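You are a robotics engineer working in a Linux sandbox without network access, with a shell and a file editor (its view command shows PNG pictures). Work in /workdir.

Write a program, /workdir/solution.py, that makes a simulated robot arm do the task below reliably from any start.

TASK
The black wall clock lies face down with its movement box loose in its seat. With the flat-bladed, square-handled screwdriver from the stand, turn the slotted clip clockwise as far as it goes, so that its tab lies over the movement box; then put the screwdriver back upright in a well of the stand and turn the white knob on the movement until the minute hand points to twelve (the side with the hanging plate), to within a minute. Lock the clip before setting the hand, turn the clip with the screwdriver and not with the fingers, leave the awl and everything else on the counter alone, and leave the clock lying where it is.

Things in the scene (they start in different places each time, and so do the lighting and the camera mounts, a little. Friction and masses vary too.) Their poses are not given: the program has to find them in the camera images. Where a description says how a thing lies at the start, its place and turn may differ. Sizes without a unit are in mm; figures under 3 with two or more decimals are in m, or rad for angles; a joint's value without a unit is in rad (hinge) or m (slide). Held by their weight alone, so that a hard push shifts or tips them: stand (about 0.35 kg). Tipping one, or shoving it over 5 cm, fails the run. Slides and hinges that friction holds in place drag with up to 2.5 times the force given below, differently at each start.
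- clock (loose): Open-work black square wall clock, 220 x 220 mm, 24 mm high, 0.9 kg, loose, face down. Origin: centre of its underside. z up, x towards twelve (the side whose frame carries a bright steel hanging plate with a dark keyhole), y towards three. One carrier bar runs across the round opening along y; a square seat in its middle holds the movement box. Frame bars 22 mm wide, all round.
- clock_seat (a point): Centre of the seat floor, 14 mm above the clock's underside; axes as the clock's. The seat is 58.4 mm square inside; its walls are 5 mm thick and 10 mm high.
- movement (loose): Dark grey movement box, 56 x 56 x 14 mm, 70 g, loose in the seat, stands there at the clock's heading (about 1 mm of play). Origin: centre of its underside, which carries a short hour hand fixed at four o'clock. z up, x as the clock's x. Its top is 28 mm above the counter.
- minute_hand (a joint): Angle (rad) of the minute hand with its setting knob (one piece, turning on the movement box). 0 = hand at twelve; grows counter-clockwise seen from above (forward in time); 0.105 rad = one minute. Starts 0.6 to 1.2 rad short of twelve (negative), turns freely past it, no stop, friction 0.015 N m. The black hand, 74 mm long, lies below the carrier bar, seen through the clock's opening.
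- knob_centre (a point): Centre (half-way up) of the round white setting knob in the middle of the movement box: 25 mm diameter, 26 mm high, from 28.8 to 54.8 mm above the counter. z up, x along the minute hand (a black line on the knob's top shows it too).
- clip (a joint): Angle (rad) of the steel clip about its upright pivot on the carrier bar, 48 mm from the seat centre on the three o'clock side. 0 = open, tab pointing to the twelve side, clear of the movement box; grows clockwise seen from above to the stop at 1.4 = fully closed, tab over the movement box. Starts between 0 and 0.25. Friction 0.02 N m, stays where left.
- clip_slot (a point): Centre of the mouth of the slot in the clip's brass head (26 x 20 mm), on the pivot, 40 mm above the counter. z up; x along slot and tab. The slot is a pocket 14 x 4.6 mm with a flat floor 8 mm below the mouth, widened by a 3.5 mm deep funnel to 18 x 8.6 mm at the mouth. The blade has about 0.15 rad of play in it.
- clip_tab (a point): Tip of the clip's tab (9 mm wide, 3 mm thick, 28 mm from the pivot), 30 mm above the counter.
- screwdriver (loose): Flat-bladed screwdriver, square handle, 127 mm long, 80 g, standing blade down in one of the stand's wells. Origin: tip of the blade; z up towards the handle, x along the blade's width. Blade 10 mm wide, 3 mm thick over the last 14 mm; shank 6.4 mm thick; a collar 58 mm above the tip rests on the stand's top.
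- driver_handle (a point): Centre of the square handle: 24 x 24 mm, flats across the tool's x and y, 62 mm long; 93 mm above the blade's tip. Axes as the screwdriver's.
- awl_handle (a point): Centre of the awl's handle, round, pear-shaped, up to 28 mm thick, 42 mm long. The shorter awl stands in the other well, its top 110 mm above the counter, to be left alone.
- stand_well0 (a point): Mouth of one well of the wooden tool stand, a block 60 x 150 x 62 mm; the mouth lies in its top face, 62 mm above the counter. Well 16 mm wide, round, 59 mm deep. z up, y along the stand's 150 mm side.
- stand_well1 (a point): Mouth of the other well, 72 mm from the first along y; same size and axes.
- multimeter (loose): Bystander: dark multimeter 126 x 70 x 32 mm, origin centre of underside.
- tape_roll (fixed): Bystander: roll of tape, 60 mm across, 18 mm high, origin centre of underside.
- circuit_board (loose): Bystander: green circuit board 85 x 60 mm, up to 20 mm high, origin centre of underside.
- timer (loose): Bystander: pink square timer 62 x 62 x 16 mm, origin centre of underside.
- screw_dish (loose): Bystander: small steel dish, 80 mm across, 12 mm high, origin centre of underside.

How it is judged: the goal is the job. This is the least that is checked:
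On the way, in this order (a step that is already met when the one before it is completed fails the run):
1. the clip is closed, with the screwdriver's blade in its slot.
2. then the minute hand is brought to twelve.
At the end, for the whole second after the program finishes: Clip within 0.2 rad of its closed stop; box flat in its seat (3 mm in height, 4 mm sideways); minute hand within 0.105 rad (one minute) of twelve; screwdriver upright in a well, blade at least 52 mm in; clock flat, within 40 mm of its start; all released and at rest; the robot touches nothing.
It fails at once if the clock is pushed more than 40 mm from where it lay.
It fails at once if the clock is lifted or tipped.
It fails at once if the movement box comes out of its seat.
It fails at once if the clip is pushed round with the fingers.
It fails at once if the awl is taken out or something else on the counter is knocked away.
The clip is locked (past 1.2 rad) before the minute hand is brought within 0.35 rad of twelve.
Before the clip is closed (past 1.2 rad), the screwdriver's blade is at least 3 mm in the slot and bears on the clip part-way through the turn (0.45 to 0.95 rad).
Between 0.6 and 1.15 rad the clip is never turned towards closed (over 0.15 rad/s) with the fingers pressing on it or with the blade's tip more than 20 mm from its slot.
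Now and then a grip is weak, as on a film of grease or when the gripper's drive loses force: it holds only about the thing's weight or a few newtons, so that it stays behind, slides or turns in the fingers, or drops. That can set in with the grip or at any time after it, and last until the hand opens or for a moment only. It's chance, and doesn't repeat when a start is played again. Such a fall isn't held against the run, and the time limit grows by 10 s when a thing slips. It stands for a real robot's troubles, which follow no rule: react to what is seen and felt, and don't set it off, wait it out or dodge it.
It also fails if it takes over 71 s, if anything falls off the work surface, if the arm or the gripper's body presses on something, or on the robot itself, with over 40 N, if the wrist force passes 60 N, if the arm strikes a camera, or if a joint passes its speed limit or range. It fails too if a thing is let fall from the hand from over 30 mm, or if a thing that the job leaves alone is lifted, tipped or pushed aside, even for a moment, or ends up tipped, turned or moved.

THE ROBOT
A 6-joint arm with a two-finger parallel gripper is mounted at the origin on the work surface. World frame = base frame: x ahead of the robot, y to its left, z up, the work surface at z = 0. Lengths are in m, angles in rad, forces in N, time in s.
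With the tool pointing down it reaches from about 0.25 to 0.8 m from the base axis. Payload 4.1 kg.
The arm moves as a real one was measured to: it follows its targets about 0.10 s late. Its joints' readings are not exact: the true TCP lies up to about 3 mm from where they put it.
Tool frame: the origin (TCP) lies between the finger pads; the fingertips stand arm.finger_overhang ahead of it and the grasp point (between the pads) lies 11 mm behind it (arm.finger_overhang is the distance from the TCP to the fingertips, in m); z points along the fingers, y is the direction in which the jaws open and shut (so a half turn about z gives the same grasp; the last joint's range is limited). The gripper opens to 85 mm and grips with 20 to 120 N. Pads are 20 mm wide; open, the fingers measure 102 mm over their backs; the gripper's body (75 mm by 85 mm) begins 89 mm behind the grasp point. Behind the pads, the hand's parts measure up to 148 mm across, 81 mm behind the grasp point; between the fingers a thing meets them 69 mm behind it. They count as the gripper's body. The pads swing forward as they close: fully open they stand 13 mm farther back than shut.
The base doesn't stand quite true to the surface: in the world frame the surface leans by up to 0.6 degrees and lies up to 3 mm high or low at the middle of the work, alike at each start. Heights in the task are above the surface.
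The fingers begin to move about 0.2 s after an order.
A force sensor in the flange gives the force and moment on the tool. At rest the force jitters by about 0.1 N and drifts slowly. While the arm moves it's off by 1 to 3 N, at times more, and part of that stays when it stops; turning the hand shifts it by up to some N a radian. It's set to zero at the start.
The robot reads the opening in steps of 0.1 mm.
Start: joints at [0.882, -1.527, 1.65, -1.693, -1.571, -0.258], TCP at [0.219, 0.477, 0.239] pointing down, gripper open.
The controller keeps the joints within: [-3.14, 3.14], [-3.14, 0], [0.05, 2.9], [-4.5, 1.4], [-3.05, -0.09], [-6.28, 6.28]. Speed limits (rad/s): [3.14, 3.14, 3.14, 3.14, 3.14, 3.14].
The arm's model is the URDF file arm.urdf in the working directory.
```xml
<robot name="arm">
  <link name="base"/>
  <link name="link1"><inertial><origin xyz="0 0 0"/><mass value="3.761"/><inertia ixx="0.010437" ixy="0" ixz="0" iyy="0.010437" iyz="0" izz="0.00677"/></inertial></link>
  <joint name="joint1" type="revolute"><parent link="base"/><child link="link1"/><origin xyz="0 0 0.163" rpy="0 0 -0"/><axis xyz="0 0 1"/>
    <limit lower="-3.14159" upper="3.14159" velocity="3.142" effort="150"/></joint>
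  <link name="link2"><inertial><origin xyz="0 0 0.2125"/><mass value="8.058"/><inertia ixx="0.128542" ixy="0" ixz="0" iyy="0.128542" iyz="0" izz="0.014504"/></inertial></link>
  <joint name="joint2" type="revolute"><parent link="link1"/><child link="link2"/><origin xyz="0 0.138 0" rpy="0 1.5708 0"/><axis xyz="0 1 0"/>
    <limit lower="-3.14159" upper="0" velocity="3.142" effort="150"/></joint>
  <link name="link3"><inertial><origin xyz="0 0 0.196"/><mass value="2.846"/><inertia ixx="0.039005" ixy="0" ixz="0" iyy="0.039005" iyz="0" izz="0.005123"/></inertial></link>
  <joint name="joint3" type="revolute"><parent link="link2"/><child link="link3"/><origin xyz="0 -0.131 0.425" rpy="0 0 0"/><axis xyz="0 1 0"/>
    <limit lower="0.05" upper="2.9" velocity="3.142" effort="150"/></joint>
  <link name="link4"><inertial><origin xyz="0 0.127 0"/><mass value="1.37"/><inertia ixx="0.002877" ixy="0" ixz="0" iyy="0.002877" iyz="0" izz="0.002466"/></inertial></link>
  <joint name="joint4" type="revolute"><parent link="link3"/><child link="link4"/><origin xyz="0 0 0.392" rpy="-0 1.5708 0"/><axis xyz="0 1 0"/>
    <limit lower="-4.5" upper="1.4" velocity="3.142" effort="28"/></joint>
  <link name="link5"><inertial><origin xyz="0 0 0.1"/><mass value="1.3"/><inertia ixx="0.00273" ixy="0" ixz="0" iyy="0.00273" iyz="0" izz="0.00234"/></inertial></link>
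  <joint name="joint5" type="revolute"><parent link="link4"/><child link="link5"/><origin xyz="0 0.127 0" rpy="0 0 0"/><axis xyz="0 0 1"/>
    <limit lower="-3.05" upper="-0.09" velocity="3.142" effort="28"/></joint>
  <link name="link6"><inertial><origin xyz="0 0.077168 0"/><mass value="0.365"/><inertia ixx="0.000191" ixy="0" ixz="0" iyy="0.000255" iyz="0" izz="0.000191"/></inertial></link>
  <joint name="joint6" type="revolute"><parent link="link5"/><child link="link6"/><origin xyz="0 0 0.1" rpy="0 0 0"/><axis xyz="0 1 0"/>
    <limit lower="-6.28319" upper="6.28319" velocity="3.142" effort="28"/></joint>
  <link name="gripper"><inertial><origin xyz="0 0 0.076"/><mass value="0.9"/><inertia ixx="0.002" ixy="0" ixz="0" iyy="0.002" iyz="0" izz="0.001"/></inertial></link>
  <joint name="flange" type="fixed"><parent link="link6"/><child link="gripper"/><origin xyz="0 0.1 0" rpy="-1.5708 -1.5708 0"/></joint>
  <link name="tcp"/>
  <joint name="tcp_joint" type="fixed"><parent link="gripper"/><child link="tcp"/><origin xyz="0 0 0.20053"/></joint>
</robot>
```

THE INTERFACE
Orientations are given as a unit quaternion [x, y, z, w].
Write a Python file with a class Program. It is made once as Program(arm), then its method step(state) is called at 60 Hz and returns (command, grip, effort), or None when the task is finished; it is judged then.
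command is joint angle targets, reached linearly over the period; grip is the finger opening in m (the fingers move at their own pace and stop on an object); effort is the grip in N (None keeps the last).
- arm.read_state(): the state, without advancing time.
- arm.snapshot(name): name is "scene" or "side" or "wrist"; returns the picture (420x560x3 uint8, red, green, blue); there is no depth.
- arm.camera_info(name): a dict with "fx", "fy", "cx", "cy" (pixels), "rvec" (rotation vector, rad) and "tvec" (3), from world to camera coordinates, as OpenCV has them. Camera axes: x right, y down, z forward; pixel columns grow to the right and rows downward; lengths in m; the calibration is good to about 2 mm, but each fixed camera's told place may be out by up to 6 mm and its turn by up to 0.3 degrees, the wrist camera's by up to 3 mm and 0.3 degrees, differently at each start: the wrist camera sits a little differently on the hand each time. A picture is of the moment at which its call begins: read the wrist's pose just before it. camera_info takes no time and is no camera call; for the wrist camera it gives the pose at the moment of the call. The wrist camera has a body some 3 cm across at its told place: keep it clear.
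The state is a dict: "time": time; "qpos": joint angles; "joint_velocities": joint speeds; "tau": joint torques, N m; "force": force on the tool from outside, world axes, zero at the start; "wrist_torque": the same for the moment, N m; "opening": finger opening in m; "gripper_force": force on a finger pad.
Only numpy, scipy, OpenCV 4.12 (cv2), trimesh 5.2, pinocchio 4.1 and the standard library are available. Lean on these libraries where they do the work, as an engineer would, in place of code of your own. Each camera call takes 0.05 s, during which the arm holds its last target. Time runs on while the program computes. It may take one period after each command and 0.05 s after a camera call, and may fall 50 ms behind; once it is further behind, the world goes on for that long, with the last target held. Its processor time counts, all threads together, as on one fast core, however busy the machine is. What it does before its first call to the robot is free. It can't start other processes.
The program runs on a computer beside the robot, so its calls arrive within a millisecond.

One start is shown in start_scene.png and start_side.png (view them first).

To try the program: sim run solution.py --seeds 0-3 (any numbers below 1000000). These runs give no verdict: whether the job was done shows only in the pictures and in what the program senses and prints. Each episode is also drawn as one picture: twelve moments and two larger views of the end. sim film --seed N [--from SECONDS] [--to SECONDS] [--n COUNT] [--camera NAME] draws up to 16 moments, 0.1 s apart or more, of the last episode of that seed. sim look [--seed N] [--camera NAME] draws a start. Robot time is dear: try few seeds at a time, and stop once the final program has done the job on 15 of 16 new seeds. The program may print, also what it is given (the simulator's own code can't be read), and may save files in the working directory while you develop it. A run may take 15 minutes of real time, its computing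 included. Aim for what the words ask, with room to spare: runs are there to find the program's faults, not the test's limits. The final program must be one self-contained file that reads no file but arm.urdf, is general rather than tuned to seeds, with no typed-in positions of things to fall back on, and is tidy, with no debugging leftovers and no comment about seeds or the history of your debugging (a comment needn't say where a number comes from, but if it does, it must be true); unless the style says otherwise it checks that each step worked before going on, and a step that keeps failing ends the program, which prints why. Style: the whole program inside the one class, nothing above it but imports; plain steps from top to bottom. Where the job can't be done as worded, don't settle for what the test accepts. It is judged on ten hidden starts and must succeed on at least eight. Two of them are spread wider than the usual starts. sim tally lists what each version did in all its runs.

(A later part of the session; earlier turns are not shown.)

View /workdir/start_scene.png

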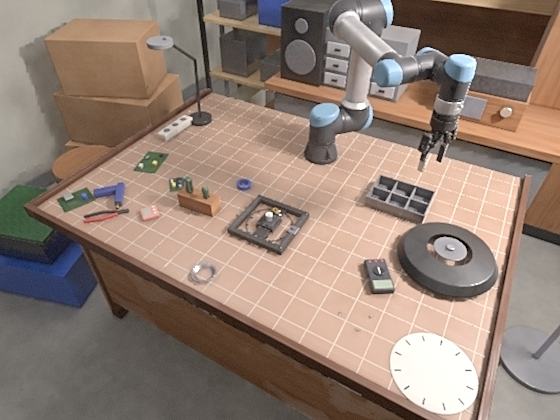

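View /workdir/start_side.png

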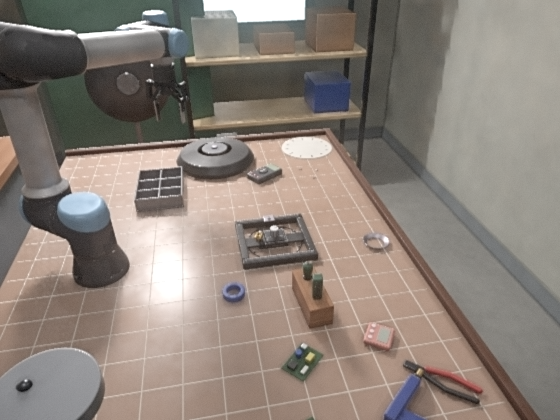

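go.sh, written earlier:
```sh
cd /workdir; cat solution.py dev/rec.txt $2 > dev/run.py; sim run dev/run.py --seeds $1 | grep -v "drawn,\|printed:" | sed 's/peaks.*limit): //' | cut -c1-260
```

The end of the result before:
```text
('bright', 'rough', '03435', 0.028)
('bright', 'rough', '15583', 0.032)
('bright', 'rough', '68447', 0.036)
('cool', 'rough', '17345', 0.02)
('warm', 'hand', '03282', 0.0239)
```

```bash
cd /workdir; sed -n 1,400p solution.py
```

```bash
cd /workdir; sed -n '401,$p' solution.py; awk 'length>120{print FILENAME": "FNR}' solution.py
```

```text
from types import SimpleNamespace

import cv2
import numpy as np
import pinocchio as pin
from scipy.ndimage import gaussian_filter1d
from scipy.optimize import least_squares
from scipy.spatial.transform import Rotation


class Program:
    """Locks the clock's clip with the screwdriver, puts the screwdriver back and sets the hand to twelve.

    The steps are generators that yield once per control period; `job` is the place to start reading.
    A thing's pose is (x, y, z, yaw); a place for the hand is (x, y, z, yaw[, tilt]) of the TCP.
    """

    PERIOD = 1 / 60
    UP = np.array([0.0, 0.0, 1.0])
    # Heights above the counter.
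    FRAME_TOP, SLOT_MOUTH, KNOB_TOP, STAND_TOP, HANDLE_TOP = 0.023, 0.040, 0.0548, 0.062, 0.131
    # Along the screwdriver from its tip: the collar, the TCP when it is gripped, the end of the handle.
    COLLAR, GRIPPED_AT, LENGTH = 0.058, 0.082, 0.127
    # What the wrist camera sees of the held handle, as (towards the camera, down from its end): the end's
    # far edge, the upper edge of the dark inlay, the handle's lower edge, the middle of the green end.
    HANDLE_MARKS = np.array([[-0.0095, 0.0], [0.012, 0.008], [0.012, 0.059], [0.0, 0.0]])
    SLOT_DEPTH = 0.008

    class Dropped(Exception):
        """The screwdriver has left the fingers."""

    def __init__(self, arm):
        cv2.setNumThreads(1)
        self.arm = arm
        self.model = pin.buildModelFromUrdf("arm.urdf")
        self.data = self.model.createData()
        self.tcp = self.model.getFrameId("tcp")
        self.state = arm.read_state()
        self.joints = np.array(self.state["qpos"])
        at, axes = self.forward(self.joints)
        self.target = np.r_[at, self.bearing(axes[:, 0]), 0.0]
        self.grip, self.effort = 0.085, 40.0
        self.mount_error = np.zeros(3)  # wrist camera: shift along the tool's x and y, turn about its z
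        self.clock = self.clip = self.knob = self.stand = self.well = None
        self.held = None  # how the screwdriver sits in the hand
        self.script = self.job()

    def step(self, state):
        self.state = state
        try:
            next(self.script)
        except StopIteration:
            return None
        except RuntimeError as reason:
            print(f"Giving up: {reason}.")
            return None
        return self.joints, self.grip, self.effort

    # ------------------------------------------------------------------ the job

    def job(self):
        self.clock, self.stand = self.rough_places(self.picture("scene"))
        yield from self.survey_clock()
        yield from self.lock_clip()
        yield from self.set_hand()

    def survey_clock(self):
        """Find the clock; three views of its knob also give the wrist camera's mount error."""
        yaw = self.bearing(self.clock) - np.pi / 2
        yield from self.move(np.r_[self.clock[:2], 0.11, yaw + np.pi])
        views = [(yield from self.look())]
        knobs = [self.find_knob(views[0], np.r_[self.clock[:2], self.KNOB_TOP])]
        middle = knobs[0][:2]
        frame = self.find_frame(views[0], np.r_[middle, self.FRAME_TOP, self.clock[3]])
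        clip = self.find_clip(views[0], np.r_[middle, self.SLOT_MOUTH], np.arange(0, np.pi, 0.15), 0.07)
        twelve = self.nearest(frame[3], self.bearing(clip - frame) - np.pi / 2, np.pi / 2)  # the clip is at three

        for place in (np.r_[middle, 0.11, yaw], self.camera_over(middle, 0.11, yaw)):
            yield from self.move(place)
            views.append((yield from self.look()))
            knobs.append(self.find_knob(views[-1], knobs[0]))

        def misses(unknown):
            knob, shift, turn = unknown[:3], unknown[3:5], unknown[5]
            for view, seen in zip(views, knobs):
                eye = view.eye + view.hand_axes[:, :2] @ shift
                sight = Rotation.from_rotvec(turn * view.hand_axes[:, 2]).apply(seen[:3] - view.eye)
                yield from 1000 * (eye + sight * (knob[2] - eye[2]) / sight[2] - knob)[:2]

        solved = least_squares(lambda unknown: list(misses(unknown)), np.r_[knobs[0][:3], 0, 0, 0]).x
        self.knob, self.mount_error = solved[:3], solved[3:]
        counter = self.knob[2] - self.KNOB_TOP
        self.require(abs(counter) < 0.015, "the views of the knob do not agree")
        self.clock = np.r_[self.knob[:2], counter + self.FRAME_TOP, twelve]
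        self.clip = np.r_[clip[:2], counter + self.SLOT_MOUTH, twelve]
        self.stand[2] = counter + self.STAND_TOP

    def lock_clip(self):
        """Fetch the screwdriver, turn the clip and put the screwdriver back, until the clip is seen closed."""
        yield from self.measure_clip()
        yield from self.survey_stand()
        for _ in range(4):
            turned = False
            try:
                yield from self.take_screwdriver()
                if (yield from self.insert_blade()):
                    turned = True
                    yield from self.turn_clip()
                    yield from self.ease_blade()
                yield from self.put_back()
            except self.Dropped:
                print("The screwdriver slipped out of the fingers.")
            yield from self.see_screwdriver_home()
            if turned:
                yield from self.measure_clip()
                print(f"The clip is {self.clip_to_go():.2f} rad from its stop.")
                if self.clip_to_go() < 0.06:
                    return
        raise RuntimeError("the clip does not close")

    def measure_clip(self):
        self.grip = 0.085
        yield from self.travel(self.camera_over(self.clip, 0.145, self.easy_yaw(self.clip)))
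        view = yield from self.look()
        self.clock = self.find_frame(view, self.clock)
        self.clip = self.find_clip(view, self.clip, self.clock[3] - np.arange(-0.1, 1.55, 0.06))

    def clip_to_go(self):
        """Clockwise turn left to the stop, where the tab points at the knob: a quarter turn from twelve."""
        return self.wrap(self.clip[3] - self.clock[3] + np.pi / 2)

    def survey_stand(self):
        """Find the stand and the well that holds the square handle."""
        yaw = self.bearing(self.stand)
        yield from self.travel(self.camera_over(self.stand[:3] + 0.02 * self.heading(yaw), 0.19, yaw))
        view = yield from self.look()
        self.stand = self.find_stand(view, self.stand)
        wells = [self.stand[:3] + side * 0.036 * self.heading(self.stand[3]) for side in (-1, 1)]
        self.well = max(wells, key=lambda well: self.find_handle(view, well)[1])

    def look_at_well(self):
        """Look straight down on the screwdriver's well: the pose of the handle's end, or None if it is not there."""
        yaw = self.across_stand()
        yield from self.travel(self.camera_over(self.well, 0.165, yaw))
        view = yield from self.look()
        self.stand = self.find_stand(view, self.stand)
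        along = self.heading(self.stand[3])
        self.well = self.stand[:3] + np.sign((self.well - self.stand[:3]) @ along) * 0.036 * along
        handle, score = self.find_handle(view, self.well)
        handle[3] = self.nearest(handle[3], yaw, np.pi / 2)
        return handle if score > 0.55 else None

    def across_stand(self):
        return self.nearest(self.stand[3] + np.pi / 2, self.bearing(self.stand), np.pi)

    def take_screwdriver(self):
        """Grip the handle and lift it part of the way; grip again if it lags or the grip feels weak."""
        for _ in range(4):
            handle = yield from self.look_at_well()
            self.require(handle is not None, "no square handle stands in the well")
            place = handle - [0, 0, self.LENGTH - self.GRIPPED_AT, 0]
            self.grip = 0.042
            yield from self.move(place + [0, 0, 0.07, 0], speed=0.3)
            yield from self.move(place, speed=0.15)
            if (yield from self.grip_handle()):
                yield from self.move(place + [0, 0, 0.035, 0], speed=0.1)
                if not (yield from self.has_slipped()) and self.state["gripper_force"] > 0.7 * self.effort:
                    return
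                yield from self.lower(self.COLLAR - 0.003 - self.depth_in(self.well), 0.035)
            yield from self.leave_handle()
        raise RuntimeError("the screwdriver cannot be gripped")

    def grip_handle(self):
        """Close on the upright handle and note how it looks in the hand; False if it is not there."""
        if not 0.02 < (yield from self.close(60.0)) < 0.026:
            return False
        slope, evidence = self.handle_profile(self.picture("wrist"))
        ends = self.GRIPPED_AT - self.LENGTH + np.arange(-0.008, 0.008, 0.0002)
        end = ends[sum(evidence(i, slope(x, z + ends)) for i, (x, z) in enumerate(self.HANDLE_MARKS)).argmax()]
        marks, nudges = self.HANDLE_MARKS + [0, end], np.arange(-0.0015, 0.0015, 0.0001)
        for i in range(3):
            marks[i, 0] += nudges[evidence(i, slope(marks[i, 0] + nudges, marks[i, 1])).argmax()]
        reach = end + self.LENGTH
        self.held = SimpleNamespace(tip=np.array([0, 0, reach]), lean=0.0, slide=0.0, reach=reach, marks=marks)
        return True

    def has_slipped(self):
        """Measure how far the screwdriver has slid and swung between the pads; True if that is news."""
        held = self.held
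        if held.marks is None:
            return False
        slope, evidence = self.handle_profile((yield from self.look()))
        slide, lean = np.meshgrid(np.arange(-0.02, 0.05, 0.0003), np.arange(-0.4, 0.4, 0.005))
        slide, lean = np.r_[held.slide, slide.ravel()], np.r_[held.lean, lean.ravel()]

        def moved(x, z):
            arm = z + slide + 0.011  # it swings about the middle of the pads
            return x * np.cos(lean) + arm * np.sin(lean), arm * np.cos(lean) - x * np.sin(lean) - 0.011

        score = sum(evidence(i, slope(*moved(*mark))) for i, mark in enumerate(held.marks)) - 2 * abs(lean - held.lean)
        best = score.argmax()
        if score[best] < score[0] + 0.4:
            return False
        x, z = moved(0.0, held.reach)
        held.slide, held.lean, held.tip = slide[best], lean[best], np.array([x[best], 0, z[best]])
        print(f"The screwdriver has slid {held.slide * 1000:.0f} mm and swung {held.lean:.2f} rad in the fingers.")
        return True

    def insert_blade(self):
        """Lower the blade to the slot's floor. The square handle does not tell which way the blade
        lies, so if it lands on the clip's head it is given a quarter turn."""
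        mouth = self.clip[:3]
        for quarter in (0, 1):
            yaw = self.nearest(self.clip[3] + quarter * np.pi / 2, self.bearing(mouth) + 0.7, np.pi)
            yield from self.carry(mouth, yaw)
            if (yield from self.enter(mouth, yaw)):
                yield from self.lower(self.SLOT_DEPTH + 0.002 - self.depth_in(mouth), 0.009)
                yield from self.has_slipped()
                if self.SLOT_DEPTH / 2 < self.depth_in(mouth) < self.SLOT_DEPTH + 0.004:
                    return True
        print("The blade does not find the slot.")
        return False

    def enter(self, mouth, yaw):
        """Feel the tip down into a mouth, allowing for any slip on the way; False if it lands outside."""
        yield from self.has_slipped()
        for _ in range(3):
            if self.depth_in(mouth) > 0.004 and np.linalg.norm((self.tip_at() - mouth)[:2]) < 0.005:
                return True  # it has slid in by itself
            clear = self.target + [0, 0, max(0.01 + self.depth_in(mouth), 0), 0, 0]
            yield from self.move(clear, self.tip_to(mouth + 0.01 * self.UP, yaw), speed=0.1)
            if not (yield from self.has_slipped()):
                break
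        yield from self.lower(0.004 - self.depth_in(mouth), 0.018)
        yield from self.has_slipped()
        return self.depth_in(mouth) > 0.003

    def turn_clip(self):
        """Turn clockwise about the blade's tip, slowly at the last, until the stop is felt."""
        tip, start = self.tip_at() + 0.001 * self.UP, self.target[3]
        yield from self.move(self.tip_to(tip, start))
        _, rest = yield from self.weigh()
        free = max(self.clip_to_go(), 0)  # the blade's play and give come on top
        turned = rate = moment = running = 0.0
        while turned < free + 0.6 and moment - running < 0.07 and moment < 0.35:
            rate = min(rate + 4 * self.PERIOD, np.clip(5 * (free + 0.15 - turned), 0.25, 0.9))
            turned += rate * self.PERIOD
            tip += self.give_way(rest)
            self.aim(self.tip_to(tip, start - turned))
            yield from self.tick()
            moment += 0.4 * (self.state["wrist_torque"][2] - rest[2] - moment)
            if turned < free + 0.05:
                running += 0.1 * (moment - running)  # friction and the sensor's drift
        yield from self.move(self.tip_to(tip, start - turned + 0.3), turn_rate=1.2)

    def ease_blade(self):
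        """Lift a little with the blade still in the slot; grip afresh there if the screwdriver stays behind."""
        for opening in (0.03, 0.036):
            slide = self.held.slide
            yield from self.move(self.target + [0, 0, 0.004, 0, 0])
            yield from self.has_slipped()
            if self.held.slide < slide + 0.0025:
                return
            self.grip = opening
            yield from self.wait(0.25)
            yield from self.close(self.effort)
            yield from self.has_slipped()

    def put_back(self):
        """Stand the screwdriver in its well, feeling around for the mouth if need be, and let go."""
        yaw = self.yaw_at_well()
        for offset in ([0, 0], [6, 0], [-6, 0], [0, 5], [0, -5], [12, 3], [12, -3], [-12, 3], [-12, -3], [6, 6], [6, -6]):
            mouth = self.well + self.hand_axes(yaw)[:, :2] @ offset / 1000
            yield from self.carry(mouth, yaw)
            if (yield from self.enter(mouth, yaw)) and not (yield from self.lower(0.01 - self.depth_in(mouth), 0.02)):
                yield from self.has_slipped()
                if self.depth_in(mouth) > 0.006:
                    break
        else:
            raise RuntimeError("the blade does not find the well")
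        for depth, speed in ((0.034, 0.06), (self.COLLAR - 0.006, 0.025)):
            yield from self.lower(depth - self.depth_in(mouth), speed)
            yield from self.has_slipped()
        yield from self.lower(self.COLLAR + 0.004 - self.depth_in(mouth), 0.012)
        yield from self.leave_handle()

    def leave_handle(self):
        yield from self.release(0.042)
        yield from self.move(np.r_[self.target[:2], 0.16, self.target[3:]], speed=0.25)

    def yaw_at_well(self):
        """Upright, the hand turns as little as it can; tilted, it comes aslant from the side away from the awl."""
        bearing = self.bearing(self.well)
        if abs(self.held.lean) < 0.5:
            return self.nearest(self.across_stand(), self.target[3] + bearing - self.bearing(self.target), np.pi)
        return max(bearing - 1.0, bearing + 1.0, key=lambda yaw: self.heading(yaw) @ (self.stand[:3] - self.well))

    def see_screwdriver_home(self):
        """Check that the screwdriver stands in its well; if it has fallen, pick it up and put it there."""
        for _ in range(3):
            last_held = self.target[:2]
            if np.linalg.norm(last_held - self.well[:2]) < 0.04 and (yield from self.look_at_well()) is not None:
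                return
            try:
                yield from self.pick_up_fallen(last_held)
                yield from self.put_back()
            except self.Dropped:
                print("The fallen screwdriver is not in the fingers.")
        raise RuntimeError("the screwdriver cannot be brought back to its well")

    def pick_up_fallen(self, near):
        """Find the screwdriver where it lies and grip it aslant, so that tilting the hand stands it up."""
        yield from self.move(np.r_[self.target[:2], 0.22, self.target[3:]], speed=0.3)
        self.grip = 0.085
        for place in (near, (self.stand[:2] + self.clock[:2]) / 2, self.stand[:2], self.clock[:2]):
            yield from self.travel(np.r_[place, 0.25, self.bearing(place)])
            yield from self.wait(0.3)
            lying = self.find_fallen((yield from self.look()), np.r_[place, self.clock[2]], 0.2)
            if lying is not None:
                break
        else:
            raise RuntimeError("the fallen screwdriver is not to be seen")
        yaw, views = self.nearest(lying[3], self.bearing(lying), np.pi), []
        for side in (-1, 1):
            eye = lying[:3] + side * 0.06 * self.heading(yaw + np.pi / 2) + 0.04 * self.heading(yaw)
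            yield from self.move(self.camera_over(eye, 0.135, yaw))
            views.append((yield from self.look()))
        middle, to_tip = self.find_axis(views, lying)

        pitch, yaw = np.arcsin(to_tip[2]), self.nearest(self.bearing(-to_tip), self.across_stand(), 2 * np.pi)
        self.require(pitch < 0.65, "the fallen screwdriver lies too steeply to be stood up")
        tilt = min(-0.4 - pitch, -0.5)
        at = middle + (0.014 if pitch > 0.1 else 0.006) * to_tip
        at[2] = max(at[2] - 0.002, self.clock[2] - self.FRAME_TOP + 0.017)
        self.grip = 0.037
        yield from self.move(np.r_[self.target[:2], 0.17, self.target[3]], np.r_[at[:2], 0.17, yaw, tilt])
        yield from self.move(np.r_[at + 0.04 * self.UP, yaw, tilt], speed=0.25)
        if (yield from self.lower(0.04, 0.02)):
            yield from self.move(self.target + [0, 0, 0.002, 0, 0])
        empty, _ = yield from self.weigh()
        gripped = 0.016 < (yield from self.close(50.0)) < 0.034
        yield from self.move(self.target + [0, 0, 0.002, 0, 0])
        laden, _ = yield from self.weigh()
        if not gripped or empty[2] - laden[2] > 3.0:  # nothing there, or the clock caught with it
            yield from self.release(0.037)
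            raise self.Dropped
        tip = (middle + 0.093 * to_tip - self.target[:3]) @ self.hand_axes(yaw, tilt) * [1, 0, 1]
        self.held = SimpleNamespace(tip=tip, lean=-np.pi / 2 - pitch - tilt, marks=None)
        yield from self.move(self.target + [0, 0, 0.04, 0, 0], speed=0.08)

    def set_hand(self):
        """Turn the knob until the minute hand is seen to point to twelve."""
        # The jaws stay near the line from six to twelve, clear of the clip.
        yaw = self.nearest(self.clock[3] + np.pi / 2, self.bearing(self.clock), np.pi) - 0.45
        yield from self.move(self.camera_over(self.knob, self.target[2], yaw))
        for attempt in range(5):
            self.grip = 0.085
            yield from self.move(self.camera_over(self.knob, 0.085, yaw))
            view = yield from self.look()
            self.clock = self.find_frame(view, self.clock)
            self.knob = self.find_knob(view, self.knob)
            short = self.wrap(self.clock[3] - self.find_minute_hand(view, self.knob))
            print(f"The minute hand stands at {-short:.3f} rad.")
            if abs(short) < 0.04:
                return
            self.require(attempt < 4, "the minute hand does not come to twelve")
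            yaw = self.nearest(self.clock[3] + np.pi / 2 - short / 2, yaw, np.pi)
            place = np.r_[self.knob[:2], self.knob[2] - 0.017 + self.arm.finger_overhang, yaw]
            self.grip = 0.04
            yield from self.move(place + [0, 0, 0.03, 0], speed=0.3)
            yield from self.move(place, speed=0.1)
            if 0.02 < (yield from self.close(30.0)) < 0.029:
                # The loose box turns along through its play; going past and back squares it again.
                yield from self.move(place + [0, 0, 0, short + 0.03], turn_rate=0.9)
                yield from self.move(place + [0, 0, 0, short])
            yield from self.release(0.04)
            yaw = self.target[3]
            yield from self.move(np.r_[place[:2], 0.085, yaw], speed=0.2)

    # ------------------------------------------------------------------ gripping and feeling

    def close(self, effort):
        """Close the fingers; returns the opening at which they stop."""
        self.grip, self.effort = 0.0, effort
        yield from self.wait(0.35)
        for _ in range(15):
            before = self.state["opening"]
            yield from self.wait(0.1)
            if abs(self.state["opening"] - before) < 0.00015:
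                break
        return self.state["opening"]

    def release(self, opening):
        self.held, self.grip = None, opening
        for _ in range(90):
            yield from self.tick()
            if self.state["opening"] > opening - 0.002:
                return
        raise RuntimeError("the fingers do not open")
```

```text
    def tip_at(self):
        return self.target[:3] + self.hand_axes(*self.target[3:]) @ self.held.tip

    def tip_to(self, point, yaw):
        """The place for the hand that holds the screwdriver upright with its tip at a point."""
        return np.r_[point - self.hand_axes(yaw, -self.held.lean) @ self.held.tip, yaw, -self.held.lean]

    def depth_in(self, mouth):
        return mouth[2] - self.tip_at()[2]

    def carry(self, mouth, yaw):
        """Take the tip up, across and down to above a mouth; on a long way it passes higher than the awl."""
        far = np.linalg.norm((self.tip_at() - mouth)[:2]) > 0.02
        end = self.tip_to(mouth + (0.04 if far else 0.01) * self.UP, yaw)
        over = self.tip_to(np.r_[mouth[:2], self.well[2] + 0.07], yaw) if far else end
        yield from self.move(np.r_[self.target[:2], over[2], self.target[3:]], over, end, speed=0.35 if far else 0.07)

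    def weigh(self):
        """Mean force and moment once the arm has come to rest."""
        yield from self.wait(0.13)
        readings = []
        for _ in range(6):
            yield from self.tick()
            readings.append([self.state["force"], self.state["wrist_torque"]])
        return np.mean(readings, axis=0)

    def give_way(self, rest):
        """One period's sideways step that eases the push on the tip, as felt in the wrist's moment."""
        lever = 0.2 + self.GRIPPED_AT
        push = np.cross(self.UP, self.state["wrist_torque"] - rest) / lever
        size = np.linalg.norm(push) + 1e-9
        return push / size * np.clip(0.002 * (size - 0.3), 0, 0.008) * self.PERIOD

    def lower(self, distance, speed):
        """Lower the hand, giving way sideways, for a distance or until it is borne; True if borne."""
        if distance <= 0:
            return False
        force, moment = yield from self.weigh()
        borne = 0.0
        for _ in range(round(distance / speed / self.PERIOD)):
            self.aim(self.target + np.r_[self.give_way(moment) - speed * self.PERIOD * self.UP, 0, 0])
            yield from self.tick()
            borne += 0.6 * (self.state["force"][2] - force[2] - borne)
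            if borne > 3.0:
                self.aim(np.r_[self.target[:2], self.forward(self.state["qpos"])[0][2], self.target[3:]])
                return True
        return False

    # ------------------------------------------------------------------ moving

    def forward(self, joints):
        """Place and axes of the TCP."""
        pin.framesForwardKinematics(self.model, self.data, np.asarray(joints))
        return self.data.oMf[self.tcp].translation.copy(), self.data.oMf[self.tcp].rotation.copy()

    @staticmethod
    def hand_axes(yaw, tilt=0.0):
        """Tool axes: pointing down with x along yaw, then tilted about the jaw axis, fingers towards yaw."""
        return Rotation.from_euler("ZXY", [yaw, np.pi, tilt]).as_matrix()

    def aim(self, target):
        """Set the joint targets for a TCP target (x, y, z, yaw, tilt)."""
        joints, wanted = self.joints.copy(), self.hand_axes(*target[3:])
        for _ in range(3):
            at, axes = self.forward(joints)
            jacobian = pin.computeFrameJacobian(self.model, self.data, joints, self.tcp, pin.LOCAL_WORLD_ALIGNED)
            joints += np.linalg.solve(jacobian, np.r_[target[:3] - at, pin.log3(wanted @ axes.T)])
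        self.require(abs(joints - self.joints).max() < 3.0 * self.PERIOD, "a place is out of the arm's reach")
        self.joints, self.target = joints, target

    def move(self, *places, speed=0.5, turn_rate=2.4):
        """Move smoothly through the places."""
        path = np.array([self.target] + [np.r_[place, 0.0][:5] for place in places])
        legs = np.diff(path, axis=0)
        twist = abs(legs[:, 3] - np.diff(self.bearing(path.T)))
        times = np.max([np.linalg.norm(legs[:, :3], axis=1) / speed, twist / turn_rate, abs(legs[:, 4]) / 0.7], axis=0)
        # A tilted hand swings the whole wrist round when it turns.
        wrists = np.array([place[:3] - 0.3 * self.hand_axes(*place[3:])[:, 2] for place in path])
        tilted = np.maximum(abs(path[1:, 4]), abs(path[:-1, 4])) > 0.2
        swing = np.linalg.norm(np.diff(wrists, axis=0), axis=1) / 0.3 + abs(legs[:, 3]) / 2.5 + abs(legs[:, 4]) / 2.5
        times = np.r_[0, np.cumsum(np.maximum(times, swing * tilted) + 1e-6)]
        ramp = np.hanning(21)[1:-1]
        margin = (len(ramp) - 1) * self.PERIOD
        ticks = np.arange(self.PERIOD - margin, times[-1] + margin + self.PERIOD, self.PERIOD)
        for target in np.transpose([np.convolve(np.interp(ticks, times, column), ramp / ramp.sum(), "valid")
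                                    for column in path.T]):
            self.aim(target)
            yield from self.tick()

    def travel(self, place):
        """Take the empty hand straight up, across above the tools in the stand, and down to a place."""
        start, end = self.target.copy(), place.copy()
        start[2], end[2] = max(start[2], 0.16), max(end[2], 0.16)
        yield from self.move(start, end, place)

    def tick(self):
        """Let one period pass, minding that the screwdriver is still between the fingers."""
        yield
        if self.held and self.state["opening"] < 0.012:
            self.held = None
            raise self.Dropped

    def wait(self, seconds):
        for _ in range(round(seconds / self.PERIOD)):
            yield from self.tick()

    def look(self):
        """Let the arm catch up, then take a wrist picture."""
        yield from self.wait(0.17)
        return self.picture("wrist")

    def camera_over(self, point, height, yaw):
        """The TCP place that puts the wrist camera straight above a point."""
        info = self.arm.camera_info("wrist")
        at, axes = self.forward(self.arm.read_state()["qpos"])
        eye = Rotation.from_rotvec(np.ravel(info["rvec"])).inv().apply(-np.ravel(info["tvec"]))
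        return np.r_[point[:2] - (self.hand_axes(yaw) @ axes.T @ (eye - at))[:2], height, yaw]

    def easy_yaw(self, point):
        """A yaw for looking at a point that needs little turning and keeps the camera on the outer side."""
        return self.bearing(point) + np.clip(self.target[3] - self.bearing(self.target), -np.pi / 2, np.pi / 2)

    @staticmethod
    def bearing(vector):
        return np.arctan2(vector[1], vector[0])

    def nearest(self, angle, to, period):
        """The angle, give or take whole periods, that is nearest to another."""
        return to + self.wrap(angle - to, period)

    # ------------------------------------------------------------------ finding things

    def rough_places(self, view):
        """Where the clock and the stand lie, to a centimetre or two, from a fixed camera."""
        grid = self.grid([0.5, 0.0, 0.016], 0.45, 0.004, half_y=0.8)
        radius = np.hypot(grid[..., 0], grid[..., 1])
        reach = (radius > 0.25) & (radius < 0.83) & (grid[..., 0] > 0.2)
        clock, clock_score = self.match_clock(view, grid, reach)
        self.require(clock_score > 0.4, "the clock is not to be seen")

        # The stand is an island of wood, unlike the counter's rim.
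        def island(x, y):
            r = np.hypot(x, y)
            return [(1, r < 0.06), (-1.5, (r > 0.11) & (r < 0.14))]

        grid[..., 2] = self.STAND_TOP / 2
        wood = self.sample(view, self.woodiness(view, grid[reach]), grid)
        stand, stand_score = self.match(wood, grid, island, 0.14, [0.0], reach)
        self.require(stand_score > 0.25, "the stand is not to be seen")
        return clock, stand

    def match_clock(self, view, grid, allowed):
        """Best place for a dark square frame with a light counter in and around it."""
        red = self.sample(view, view.red, grid)
        dark = np.clip((0.85 - red / np.median(red[allowed])) / 0.3, 0, 1)

        def frame(x, y):
            d = np.maximum(abs(x), abs(y))
            return [(1, (d > 0.088) & (d < 0.11)), (-0.6, (d > 0.12) & (d < 0.135)), (-0.4, (d > 0.05) & (d < 0.08))]

        return self.match(dark, grid, frame, 0.19, np.arange(0, np.pi / 2, np.pi / 48), allowed)

    def find_frame(self, view, guess):
        """Pose of the clock's frame, from its outer edges."""
        pose, support = self.fit(view, -np.minimum(view.red, 170), self.rectangle(0.22, 0.22), guess, 0.012)
        self.require(support > 0.2, "the clock's frame is not where it was expected")
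        return pose

    def find_knob(self, view, near):
        """Centre of the knob's top and the direction of the black line on it."""
        white = view.image.min(axis=2)
        grid = self.grid(near, 0.05, 0.001)

        def disc(x, y):
            r = np.hypot(x, y)
            return [(1, r < 0.012), (-1, (r > 0.015) & (r < 0.021))]

        pose, _ = self.match(self.sample(view, white, grid), grid, disc, 0.022, [0.0])
        normals = self.heading(np.arange(0, 2 * np.pi, np.pi / 36))[:, :2]
        pose, support = self.fit(view, white**2, (0.0125 * normals, normals), pose, 0.003)
        self.require(support > 0.5, "the knob is not to be seen")
        angles = np.arange(0, 2 * np.pi, np.pi / 360)
        radii = np.linspace(0.005, 0.0105, 12)
        ring = self.sample(view, white, pose[:3] + radii[:, None, None] * self.heading(angles))
        ink = np.clip(0.85 - ring / np.median(ring), 0, 0.45)
        rough = angles[ink.sum(axis=0).argmax()]
        off = self.wrap(angles - rough)
        ink = ink * (abs(off) < 0.6) * radii[:, None] ** 3
        self.require(ink.any(), "the line on the knob is not to be seen")
        pose[3] = rough + (ink * off).sum() / ink.sum()
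        return pose

    def find_minute_hand(self, view, knob):
        """Direction of the minute hand: its grey spade against the counter, near where the knob's line points."""
        angles = knob[3] + np.arange(-0.1, 0.1, 0.002)
        spade = knob[:3] - 0.05 * self.UP + np.linspace(0.057, 0.069, 16)[:, None, None] * self.heading(angles)
        tint, sideways = np.minimum(self.saturation(view), 0.22), self.heading(angles + np.pi / 2)
        contrast = sum(sign * self.sample(view, tint, spade + side * offset * sideways).mean(axis=0)
                       for side in (-1, 1) for offset, sign in ((0.0025, -1), (0.0035, -1), (0.005, 1), (0.006, 1)))
        return angles[contrast.argmax()] if contrast.max() > 0.12 else knob[3]

    def find_clip(self, view, near, yaws, within=0.025):
        """Pose of the mouth of the slot in the brass head; its heading lies among the given yaws."""
        brass = np.clip((view.green - view.blue) / (view.green + 20) - 0.17, 0, 0.12) / 0.12
        grid = self.grid(near, within, 0.0007)
        pose, score = self.match(self.sample(view, brass, grid), grid, self.block(0.026, 0.02, 0.003), 0.022, yaws)
        self.require(score > 0.2, "the clip is not to be seen")
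        warm = np.minimum(view.red - 0.4 * view.blue, 130)
        return self.fit(view, warm, self.rectangle(0.026, 0.02), pose, 0.0025)[0]

    def find_stand(self, view, near):
        """Pose of the stand's top face, x along its long side."""
        grid = self.grid(near, 0.13, 0.002)
        wood = self.woodiness(view, grid.reshape(-1, 3))
        pose, score = self.match(self.sample(view, wood, grid), grid, self.block(0.15, 0.06, 0.012), 0.1,
                                 np.arange(0, np.pi, np.pi / 60))
        self.require(score > 0.3, "the stand is not where it was expected")
        return self.fit(view, self.saturation(view), self.rectangle(0.15, 0.06), pose, 0.006)[0]

    def find_handle(self, view, well):
        """Pose of the end of a square handle standing in a well, and how well a green square fits there."""
        green = self.greenness(view)
        near = well + (self.HANDLE_TOP - self.STAND_TOP) * self.UP
        grid = self.grid(near, 0.032, 0.0007)
        inner = np.linalg.norm(grid - near[:3], axis=-1) < 0.014
        pose, score = self.match(self.sample(view, green, grid), grid, self.block(0.024, 0.024, 0.003), 0.022,
                                 np.arange(0, np.pi / 2, np.pi / 48), inner)
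        return self.fit(view, green, self.rectangle(0.024, 0.024), pose, 0.003)[0], score

    def find_fallen(self, view, near, within):
        """Pose, up to a half turn, of the upper side of the lying handle: green round a dark inlay. None if absent."""
        def side(x, y):
            d, inlay = np.maximum(abs(x) - 0.031, abs(y) - 0.012), (abs(x) < 0.022) & (abs(y) < 0.006)
            return [(1, (d < 0) & ~inlay), (-0.4, inlay), (-0.8, (d > 0.008) & (d < 0.014))]

        grid = self.grid(near, within, 0.0015)
        pose, score = self.match(self.sample(view, self.greenness(view), grid), grid, side, 0.055,
                                 np.arange(0, np.pi, np.pi / 36))
        return pose if score > 0.35 else None

    def find_axis(self, views, near):
        """Middle of the lying handle and the direction to the blade, from a view from either side."""
        planes, off_sight = [], []
        for view in views:
            pose = self.find_fallen(view, near, 0.07)
            self.require(pose is not None, "the fallen screwdriver is partly hidden")
            pose, _ = self.fit(view, self.greenness(view), self.rectangle(0.062, 0.025), pose, 0.005)
            sight = (pose[:3] - view.eye) / np.linalg.norm(pose[:3] - view.eye)
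            planes.append(np.cross(sight, self.heading(pose[3])))
            off_sight.append(np.eye(3) - np.outer(sight, sight))
        middle = np.linalg.solve(sum(off_sight), sum(off @ view.eye for off, view in zip(off_sight, views)))
        axis = np.cross(*planes) / np.linalg.norm(np.cross(*planes))
        middle -= 0.009 * (self.UP - axis[2] * axis)  # the green that is seen is mostly the upper side

        def shank_edges(direction):
            across = np.linspace(-0.008, 0.008, 41)[:, None] * self.heading(self.bearing(direction) + np.pi / 2)
            points = middle + np.linspace(0.042, 0.078, 30)[:, None, None] * direction + across
            steps = [np.median(np.diff(np.log(self.sample(view, view.image, points) + 20), axis=1), axis=0) for view in views]
            return sum(np.sqrt(abs(step[:20]).sum() * abs(step[20:]).sum()) for step in steps)

        return middle, max(axis, -axis, key=shank_edges)

    def handle_profile(self, view):
        """Scan down the gap between the fingers. Returns two functions: the slope of the line of sight to a
        point (x, z) of the tool frame, and the evidence for one of HANDLE_MARKS at a slope."""
        eye = (view.eye - view.hand_at) @ view.hand_axes
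        slopes, across = np.arange(0.15, 0.9, 0.001), np.linspace(-0.009, 0.009, 37)
        depth = np.clip((eye[0] - 0.012) / slopes, 0.135, 0.25)[:, None]
        strip = np.stack(np.broadcast_arrays(eye[0] - slopes[:, None] * depth, across, eye[2] + depth), axis=-1)
        colour = self.sample(view, view.image, view.hand_at + strip @ view.hand_axes.T)
        middle, sides = (np.log(colour[:, part].mean(axis=1) + 20) for part in (abs(across) < 0.0045, abs(across) > 0.007))

        def edge(line, towards_green):
            sharp = np.linalg.norm(gaussian_filter1d(line, 2, axis=0, order=1), axis=1)
            greening = gaussian_filter1d(line[:, 1] - line[:, 0], 5, order=1)
            return np.tanh(gaussian_filter1d(sharp, 2.5) / 0.1) + 0.6 * np.tanh(towards_green * greening / 0.015)

        evidence = [edge(middle, -1), edge(middle, 1), edge(sides, 1), np.tanh((middle[:, 1] - middle[:, 0]) / 0.1)]
        return (lambda x, z: (eye[0] - x) / (z - eye[2])), (lambda mark, slope: np.interp(slope, slopes, evidence[mark]))

    @staticmethod
    def saturation(view):
        return (view.red - view.blue) / (view.red + 10)

    def woodiness(self, view, counter):
        """0..1: brown, and more saturated than most of the given points on the counter."""
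        saturation = self.saturation(view)
        usual = np.median(self.sample(view, saturation, counter[None, ::11]))
        brown = (view.green < 0.85 * view.red) & (view.green > 1.1 * view.blue)
        return np.clip((saturation - usual - 0.05) / 0.06, 0, 1) * brown

    @staticmethod
    def greenness(view):
        """0..1: the green of the tools' handles."""
        return np.clip((view.green - view.red) / (view.green + 15) / 0.13, 0, 1) * (view.green > 0.9 * view.blue)

    # ------------------------------------------------------------------ picture tools

    def picture(self, name):
        """A picture with its camera's pose; the wrist camera's is corrected by the measured mount error."""
        hand_at, hand_axes = self.forward(self.arm.read_state()["qpos"])
        info = self.arm.camera_info(name)
        image = self.arm.snapshot(name).astype(np.float32)
        axes = Rotation.from_rotvec(np.ravel(info["rvec"])).as_matrix().T
        eye = -axes @ np.ravel(info["tvec"])
        if name == "wrist":
            eye += hand_axes[:, :2] @ self.mount_error[:2]
            axes = Rotation.from_rotvec(self.mount_error[2] * hand_axes[:, 2]).as_matrix() @ axes
        red, green, blue = cv2.split(image)
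        return SimpleNamespace(image=image, red=red, green=green, blue=blue, eye=eye, axes=axes,
                               focal=np.array([info["fx"], info["fy"]]), centre=np.array([info["cx"], info["cy"]]),
                               hand_at=hand_at, hand_axes=hand_axes)

    @staticmethod
    def sample(view, channel, points):
        """The channel's values at a two-dimensional array of world points."""
        seen = (points - view.eye) @ view.axes
        pixels = seen[..., :2] / seen[..., 2:] * view.focal + view.centre
        return cv2.remap(channel.astype(np.float32, copy=False), pixels.astype(np.float32), None,
                         cv2.INTER_LINEAR, borderMode=cv2.BORDER_REPLICATE)

    @staticmethod
    def grid(centre, half, pitch, half_y=None):
        """A level grid of world points around a centre."""
        half_y = half_y or half
        x, y = np.meshgrid(np.arange(-half, half, pitch), np.arange(-half_y, half_y, pitch), indexing="ij")
        return np.stack([x, y, 0 * x], axis=-1) + centre[:3]

    @staticmethod
    def match(values, grid, shape, size, yaws, allowed=True):
        """Best pose and score of a shape, given as weighted regions, on a grid of values."""
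        pitch = grid[1, 0, 0] - grid[0, 0, 0]
        ticks = np.arange(-round(size / pitch), round(size / pitch) + 1) * pitch
        x, y = np.meshgrid(ticks, ticks, indexing="ij")
        found = []
        for yaw in yaws:
            c, s = np.cos(yaw), np.sin(yaw)
            kernel = sum(weight * part / part.sum() for weight, part in shape(c * x + s * y, c * y - s * x))
            score = cv2.filter2D(values, -1, kernel.astype(np.float32), borderType=cv2.BORDER_REPLICATE) * allowed
            best = np.unravel_index(score.argmax(), score.shape)
            found.append((np.r_[grid[best], yaw], score[best]))
        return max(found, key=lambda item: item[1])

    @staticmethod
    def block(length, width, rim):
        """For match: a filled rectangle with an empty rim."""
        def shape(x, y):
            d = np.maximum(abs(x) - length / 2, abs(y) - width / 2)
            return [(1, d < 0), (-1, (d >= 0) & (d < rim))]
        return shape

    @staticmethod
    def rectangle(length, width):
        """For fit: points and outward normals along a rectangle's sides, short of the corners."""
        normals = np.repeat([[1.0, 0], [0, 1], [-1, 0], [0, -1]], 30, axis=0)
        along = np.tile(np.linspace(-0.8, 0.8, 30), 4)[:, None] * normals[:, ::-1]
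        return (normals + along) * [length / 2, width / 2], normals

    def fit(self, view, channel, outline, pose, reach):
        """Pull a level outline onto the edges where the channel falls outwards: pose, share of it seen."""
        pose = np.array(pose, float)
        pixel = np.linalg.norm(pose[:3] - view.eye) / view.focal[0]
        for span in (reach, max(reach / 2, 4 * pixel), 4 * pixel):
            turn = Rotation.from_euler("z", pose[3]).as_matrix()[:, :2]
            points, normals = outline[0] @ turn.T, outline[1] @ turn.T
            steps = np.arange(-span, span, pixel / 8)
            lines = self.sample(view, channel, pose[:3] + points[:, None] + steps[:, None] * normals[:, None])
            fall = -gaussian_filter1d(lines, 6, axis=1, order=1, mode="nearest")
            shift, strength = steps[fall.argmax(axis=1)], fall.max(axis=1)
            clear = strength > 0.35 * np.percentile(strength, 80)
            if clear.sum() < 12:
                return pose, 0.0
            # Unknowns: shift in x and y, turn, and an even growth of the outline.
            size = np.linalg.norm(points, axis=1).max()
            rows = np.c_[normals[:, :2], np.cross(points, normals)[:, 2] / size, np.ones(len(points))][clear]
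            wanted = shift[clear] / pixel
            result = least_squares(lambda u: np.r_[rows @ u - wanted, 0.01 * u], np.zeros(4), loss="cauchy", f_scale=0.5)
            pose[[0, 1, 3]] += result.x[:3] * pixel / [1, 1, size]
        return pose, (abs(result.fun[:-4]) < 1).sum() / len(points)

    @staticmethod
    def heading(yaw):
        return np.stack([np.cos(yaw), np.sin(yaw), np.zeros_like(yaw)], axis=-1)

    @staticmethod
    def wrap(angle, period=2 * np.pi):
        return (angle + period / 2) % period - period / 2

    @staticmethod
    def require(condition, reason):
        if not condition:
            raise RuntimeError(reason)
solution.py: 272
solution.py: 658
solution.py: 671
solution.py: 679
solution.py: 777
```

```bash
cd /workdir; python3 - <<'E'
exec(open('dev/ed.py').read())
rep("self.well[2] + 0.07]","self.well[2] + 0.09]")
rep("for quarter in (0, 1):","for quarter in (0, 1, 0):")
rep("self.SLOT_DEPTH / 2 < self.depth_in(mouth) < self.SLOT_DEPTH + 0.004","-0.0027 < self.depth_in(mouth) - self.SLOT_DEPTH < 0.004")
rep("([0, 0], [6, 0], [-6, 0], [0, 5], [0, -5], [12, 3], [12, -3], [-12, 3], [-12, -3], [6, 6], [6, -6])","self.WELL_SEARCH")
rep("    SLOT_DEPTH = 0.008\n","""    SLOT_DEPTH = 0.008
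    # Where to feel for the well's mouth, in mm along the hand's x and y.
    WELL_SEARCH = ([0, 0], [6, 0], [-6, 0], [0, 5], [0, -5], [12, 3], [12, -3], [-12, 3], [-12, -3], [6, 6], [6, -6])
""")
rep("""            steps = [np.median(np.diff(np.log(self.sample(view, view.image, points) + 20), axis=1), axis=0) for view in views]
""","""            patches = [np.log(self.sample(view, view.image, points) + 20) for view in views]
            steps = [np.median(np.diff(patch, axis=1), axis=0) for patch in patches]
""")
rep("""        middle, sides = (np.log(colour[:, part].mean(axis=1) + 20) for part in (abs(across) < 0.0045, abs(across) > 0.007))
""","""        middle = np.log(colour[:, abs(across) < 0.0045].mean(axis=1) + 20)
        sides = np.log(colour[:, abs(across) > 0.007].mean(axis=1) + 20)
""")
rep("""np.zeros(4), loss="cauchy\"""","""np.zeros(4),
                                   loss="cauchy\"""")
rep("to a centimetre or two","to a few centimetres")
rep("    def measure_clip(self):\n",'    def measure_clip(self):\n        """Look straight down on the clip for its pose and the clock\'s."""\n')
rep("    def across_stand(self):\n",'    def across_stand(self):\n        """The yaw at which the jaws open along the stand, with the camera on the outer side."""\n')
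rep('''is not to be seen")
        yaw, views''','''is not to be seen")

        yaw, views''')
save()
E
cat > dev/inj_q.txt <<'E'

Rec=Program
class Program(Rec):
    def look_at_well(s):
        h=yield from super().look_at_well()
        if h is not None:h[3]+=np.pi/2
        return h
E
sh dev/go.sh 38-39 dev/inj_q.txt | cut -c1-150
```

```text
seed 38: ran (43.53 s, 0.29 s of it while the program computed)
  {'wrist_N': 6.65, 'joint_speed': 0.77}
    KEY 51570
    The screwdriver has slid 3 mm and swung 0.08 rad in the fingers.
    The screwdriver has slid 1 mm and swung 0.03 rad in the fingers.
     dbg depth 9.9 L 85.2 gave [ 0.6 -0. ] clip 1.31 clock [ 0.4875  0.0486  0.0196 -4.4631]
     dbg release depth 61.0 [0. 0.]
    The clip is -0.00 rad from its stop.
    The minute hand stands at -0.904 rad.
    The minute hand stands at 0.013 rad.
     dbg clock [ 0.4869  0.0483  0.0196 -4.4664]
    measur@4.1 survey@4.8 take_s@6.2 insert@10.2 turn_c@18.7 ease_b@23.4 put_ba@23.9 see_sc@32.9 measur@34.7 mount [0.0024 0.0006 0.0103] knob z [0.48
seed 39: stopped at 71.00 s: out of time (71.0 s, 0.72 s of it while the program computed)
  {'wrist_N': 5.53, 'joint_speed': 0.76}
    KEY 12600
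    The screwdriver has slid 2 mm and swung 0.04 rad in the fingers.
     dbg depth 6.5 L 85.9 gave [-0. -0.] clip 1.23 clock [0.4996 0.1951 0.0186 0.0951]
    The screwdriver has slid 0 mm and swung 0.01 rad in the fingers.
     dbg release depth 60.2 [0. 0.]
    The clip is 1.23 rad from its stop.
     dbg depth 9.9 L 83.0 gave [0. 0.] clip 1.23 clock [0.4994 0.1943 0.0186 0.092 ]
     dbg release depth 58.8 [ 0. -0.]
    The clip is 0.00 rad from its stop.
    The minute hand stands at -0.869 rad.
    measur@4.0 survey@4.7 take_s@6.4 insert@10.5 turn_c@19.8 ease_b@24.7 put_ba@25.2 see_sc@34.6 measur@35.2 take_s@36.8 insert@41.5 turn_c@47.3 ease_
    The minute hand stands at -0.007 rad.
     dbg clock [0.4996 0.187  0.0186 0.0948]
    measur@4.0 survey@4.7 take_s@6.4 insert@10.5 turn_c@19.8 ease_b@24.7 put_ba@25.2 see_sc@34.6 measur@35.2 take_s@36.8 insert@41.5 turn_c@47.3 ease_
2 run
```

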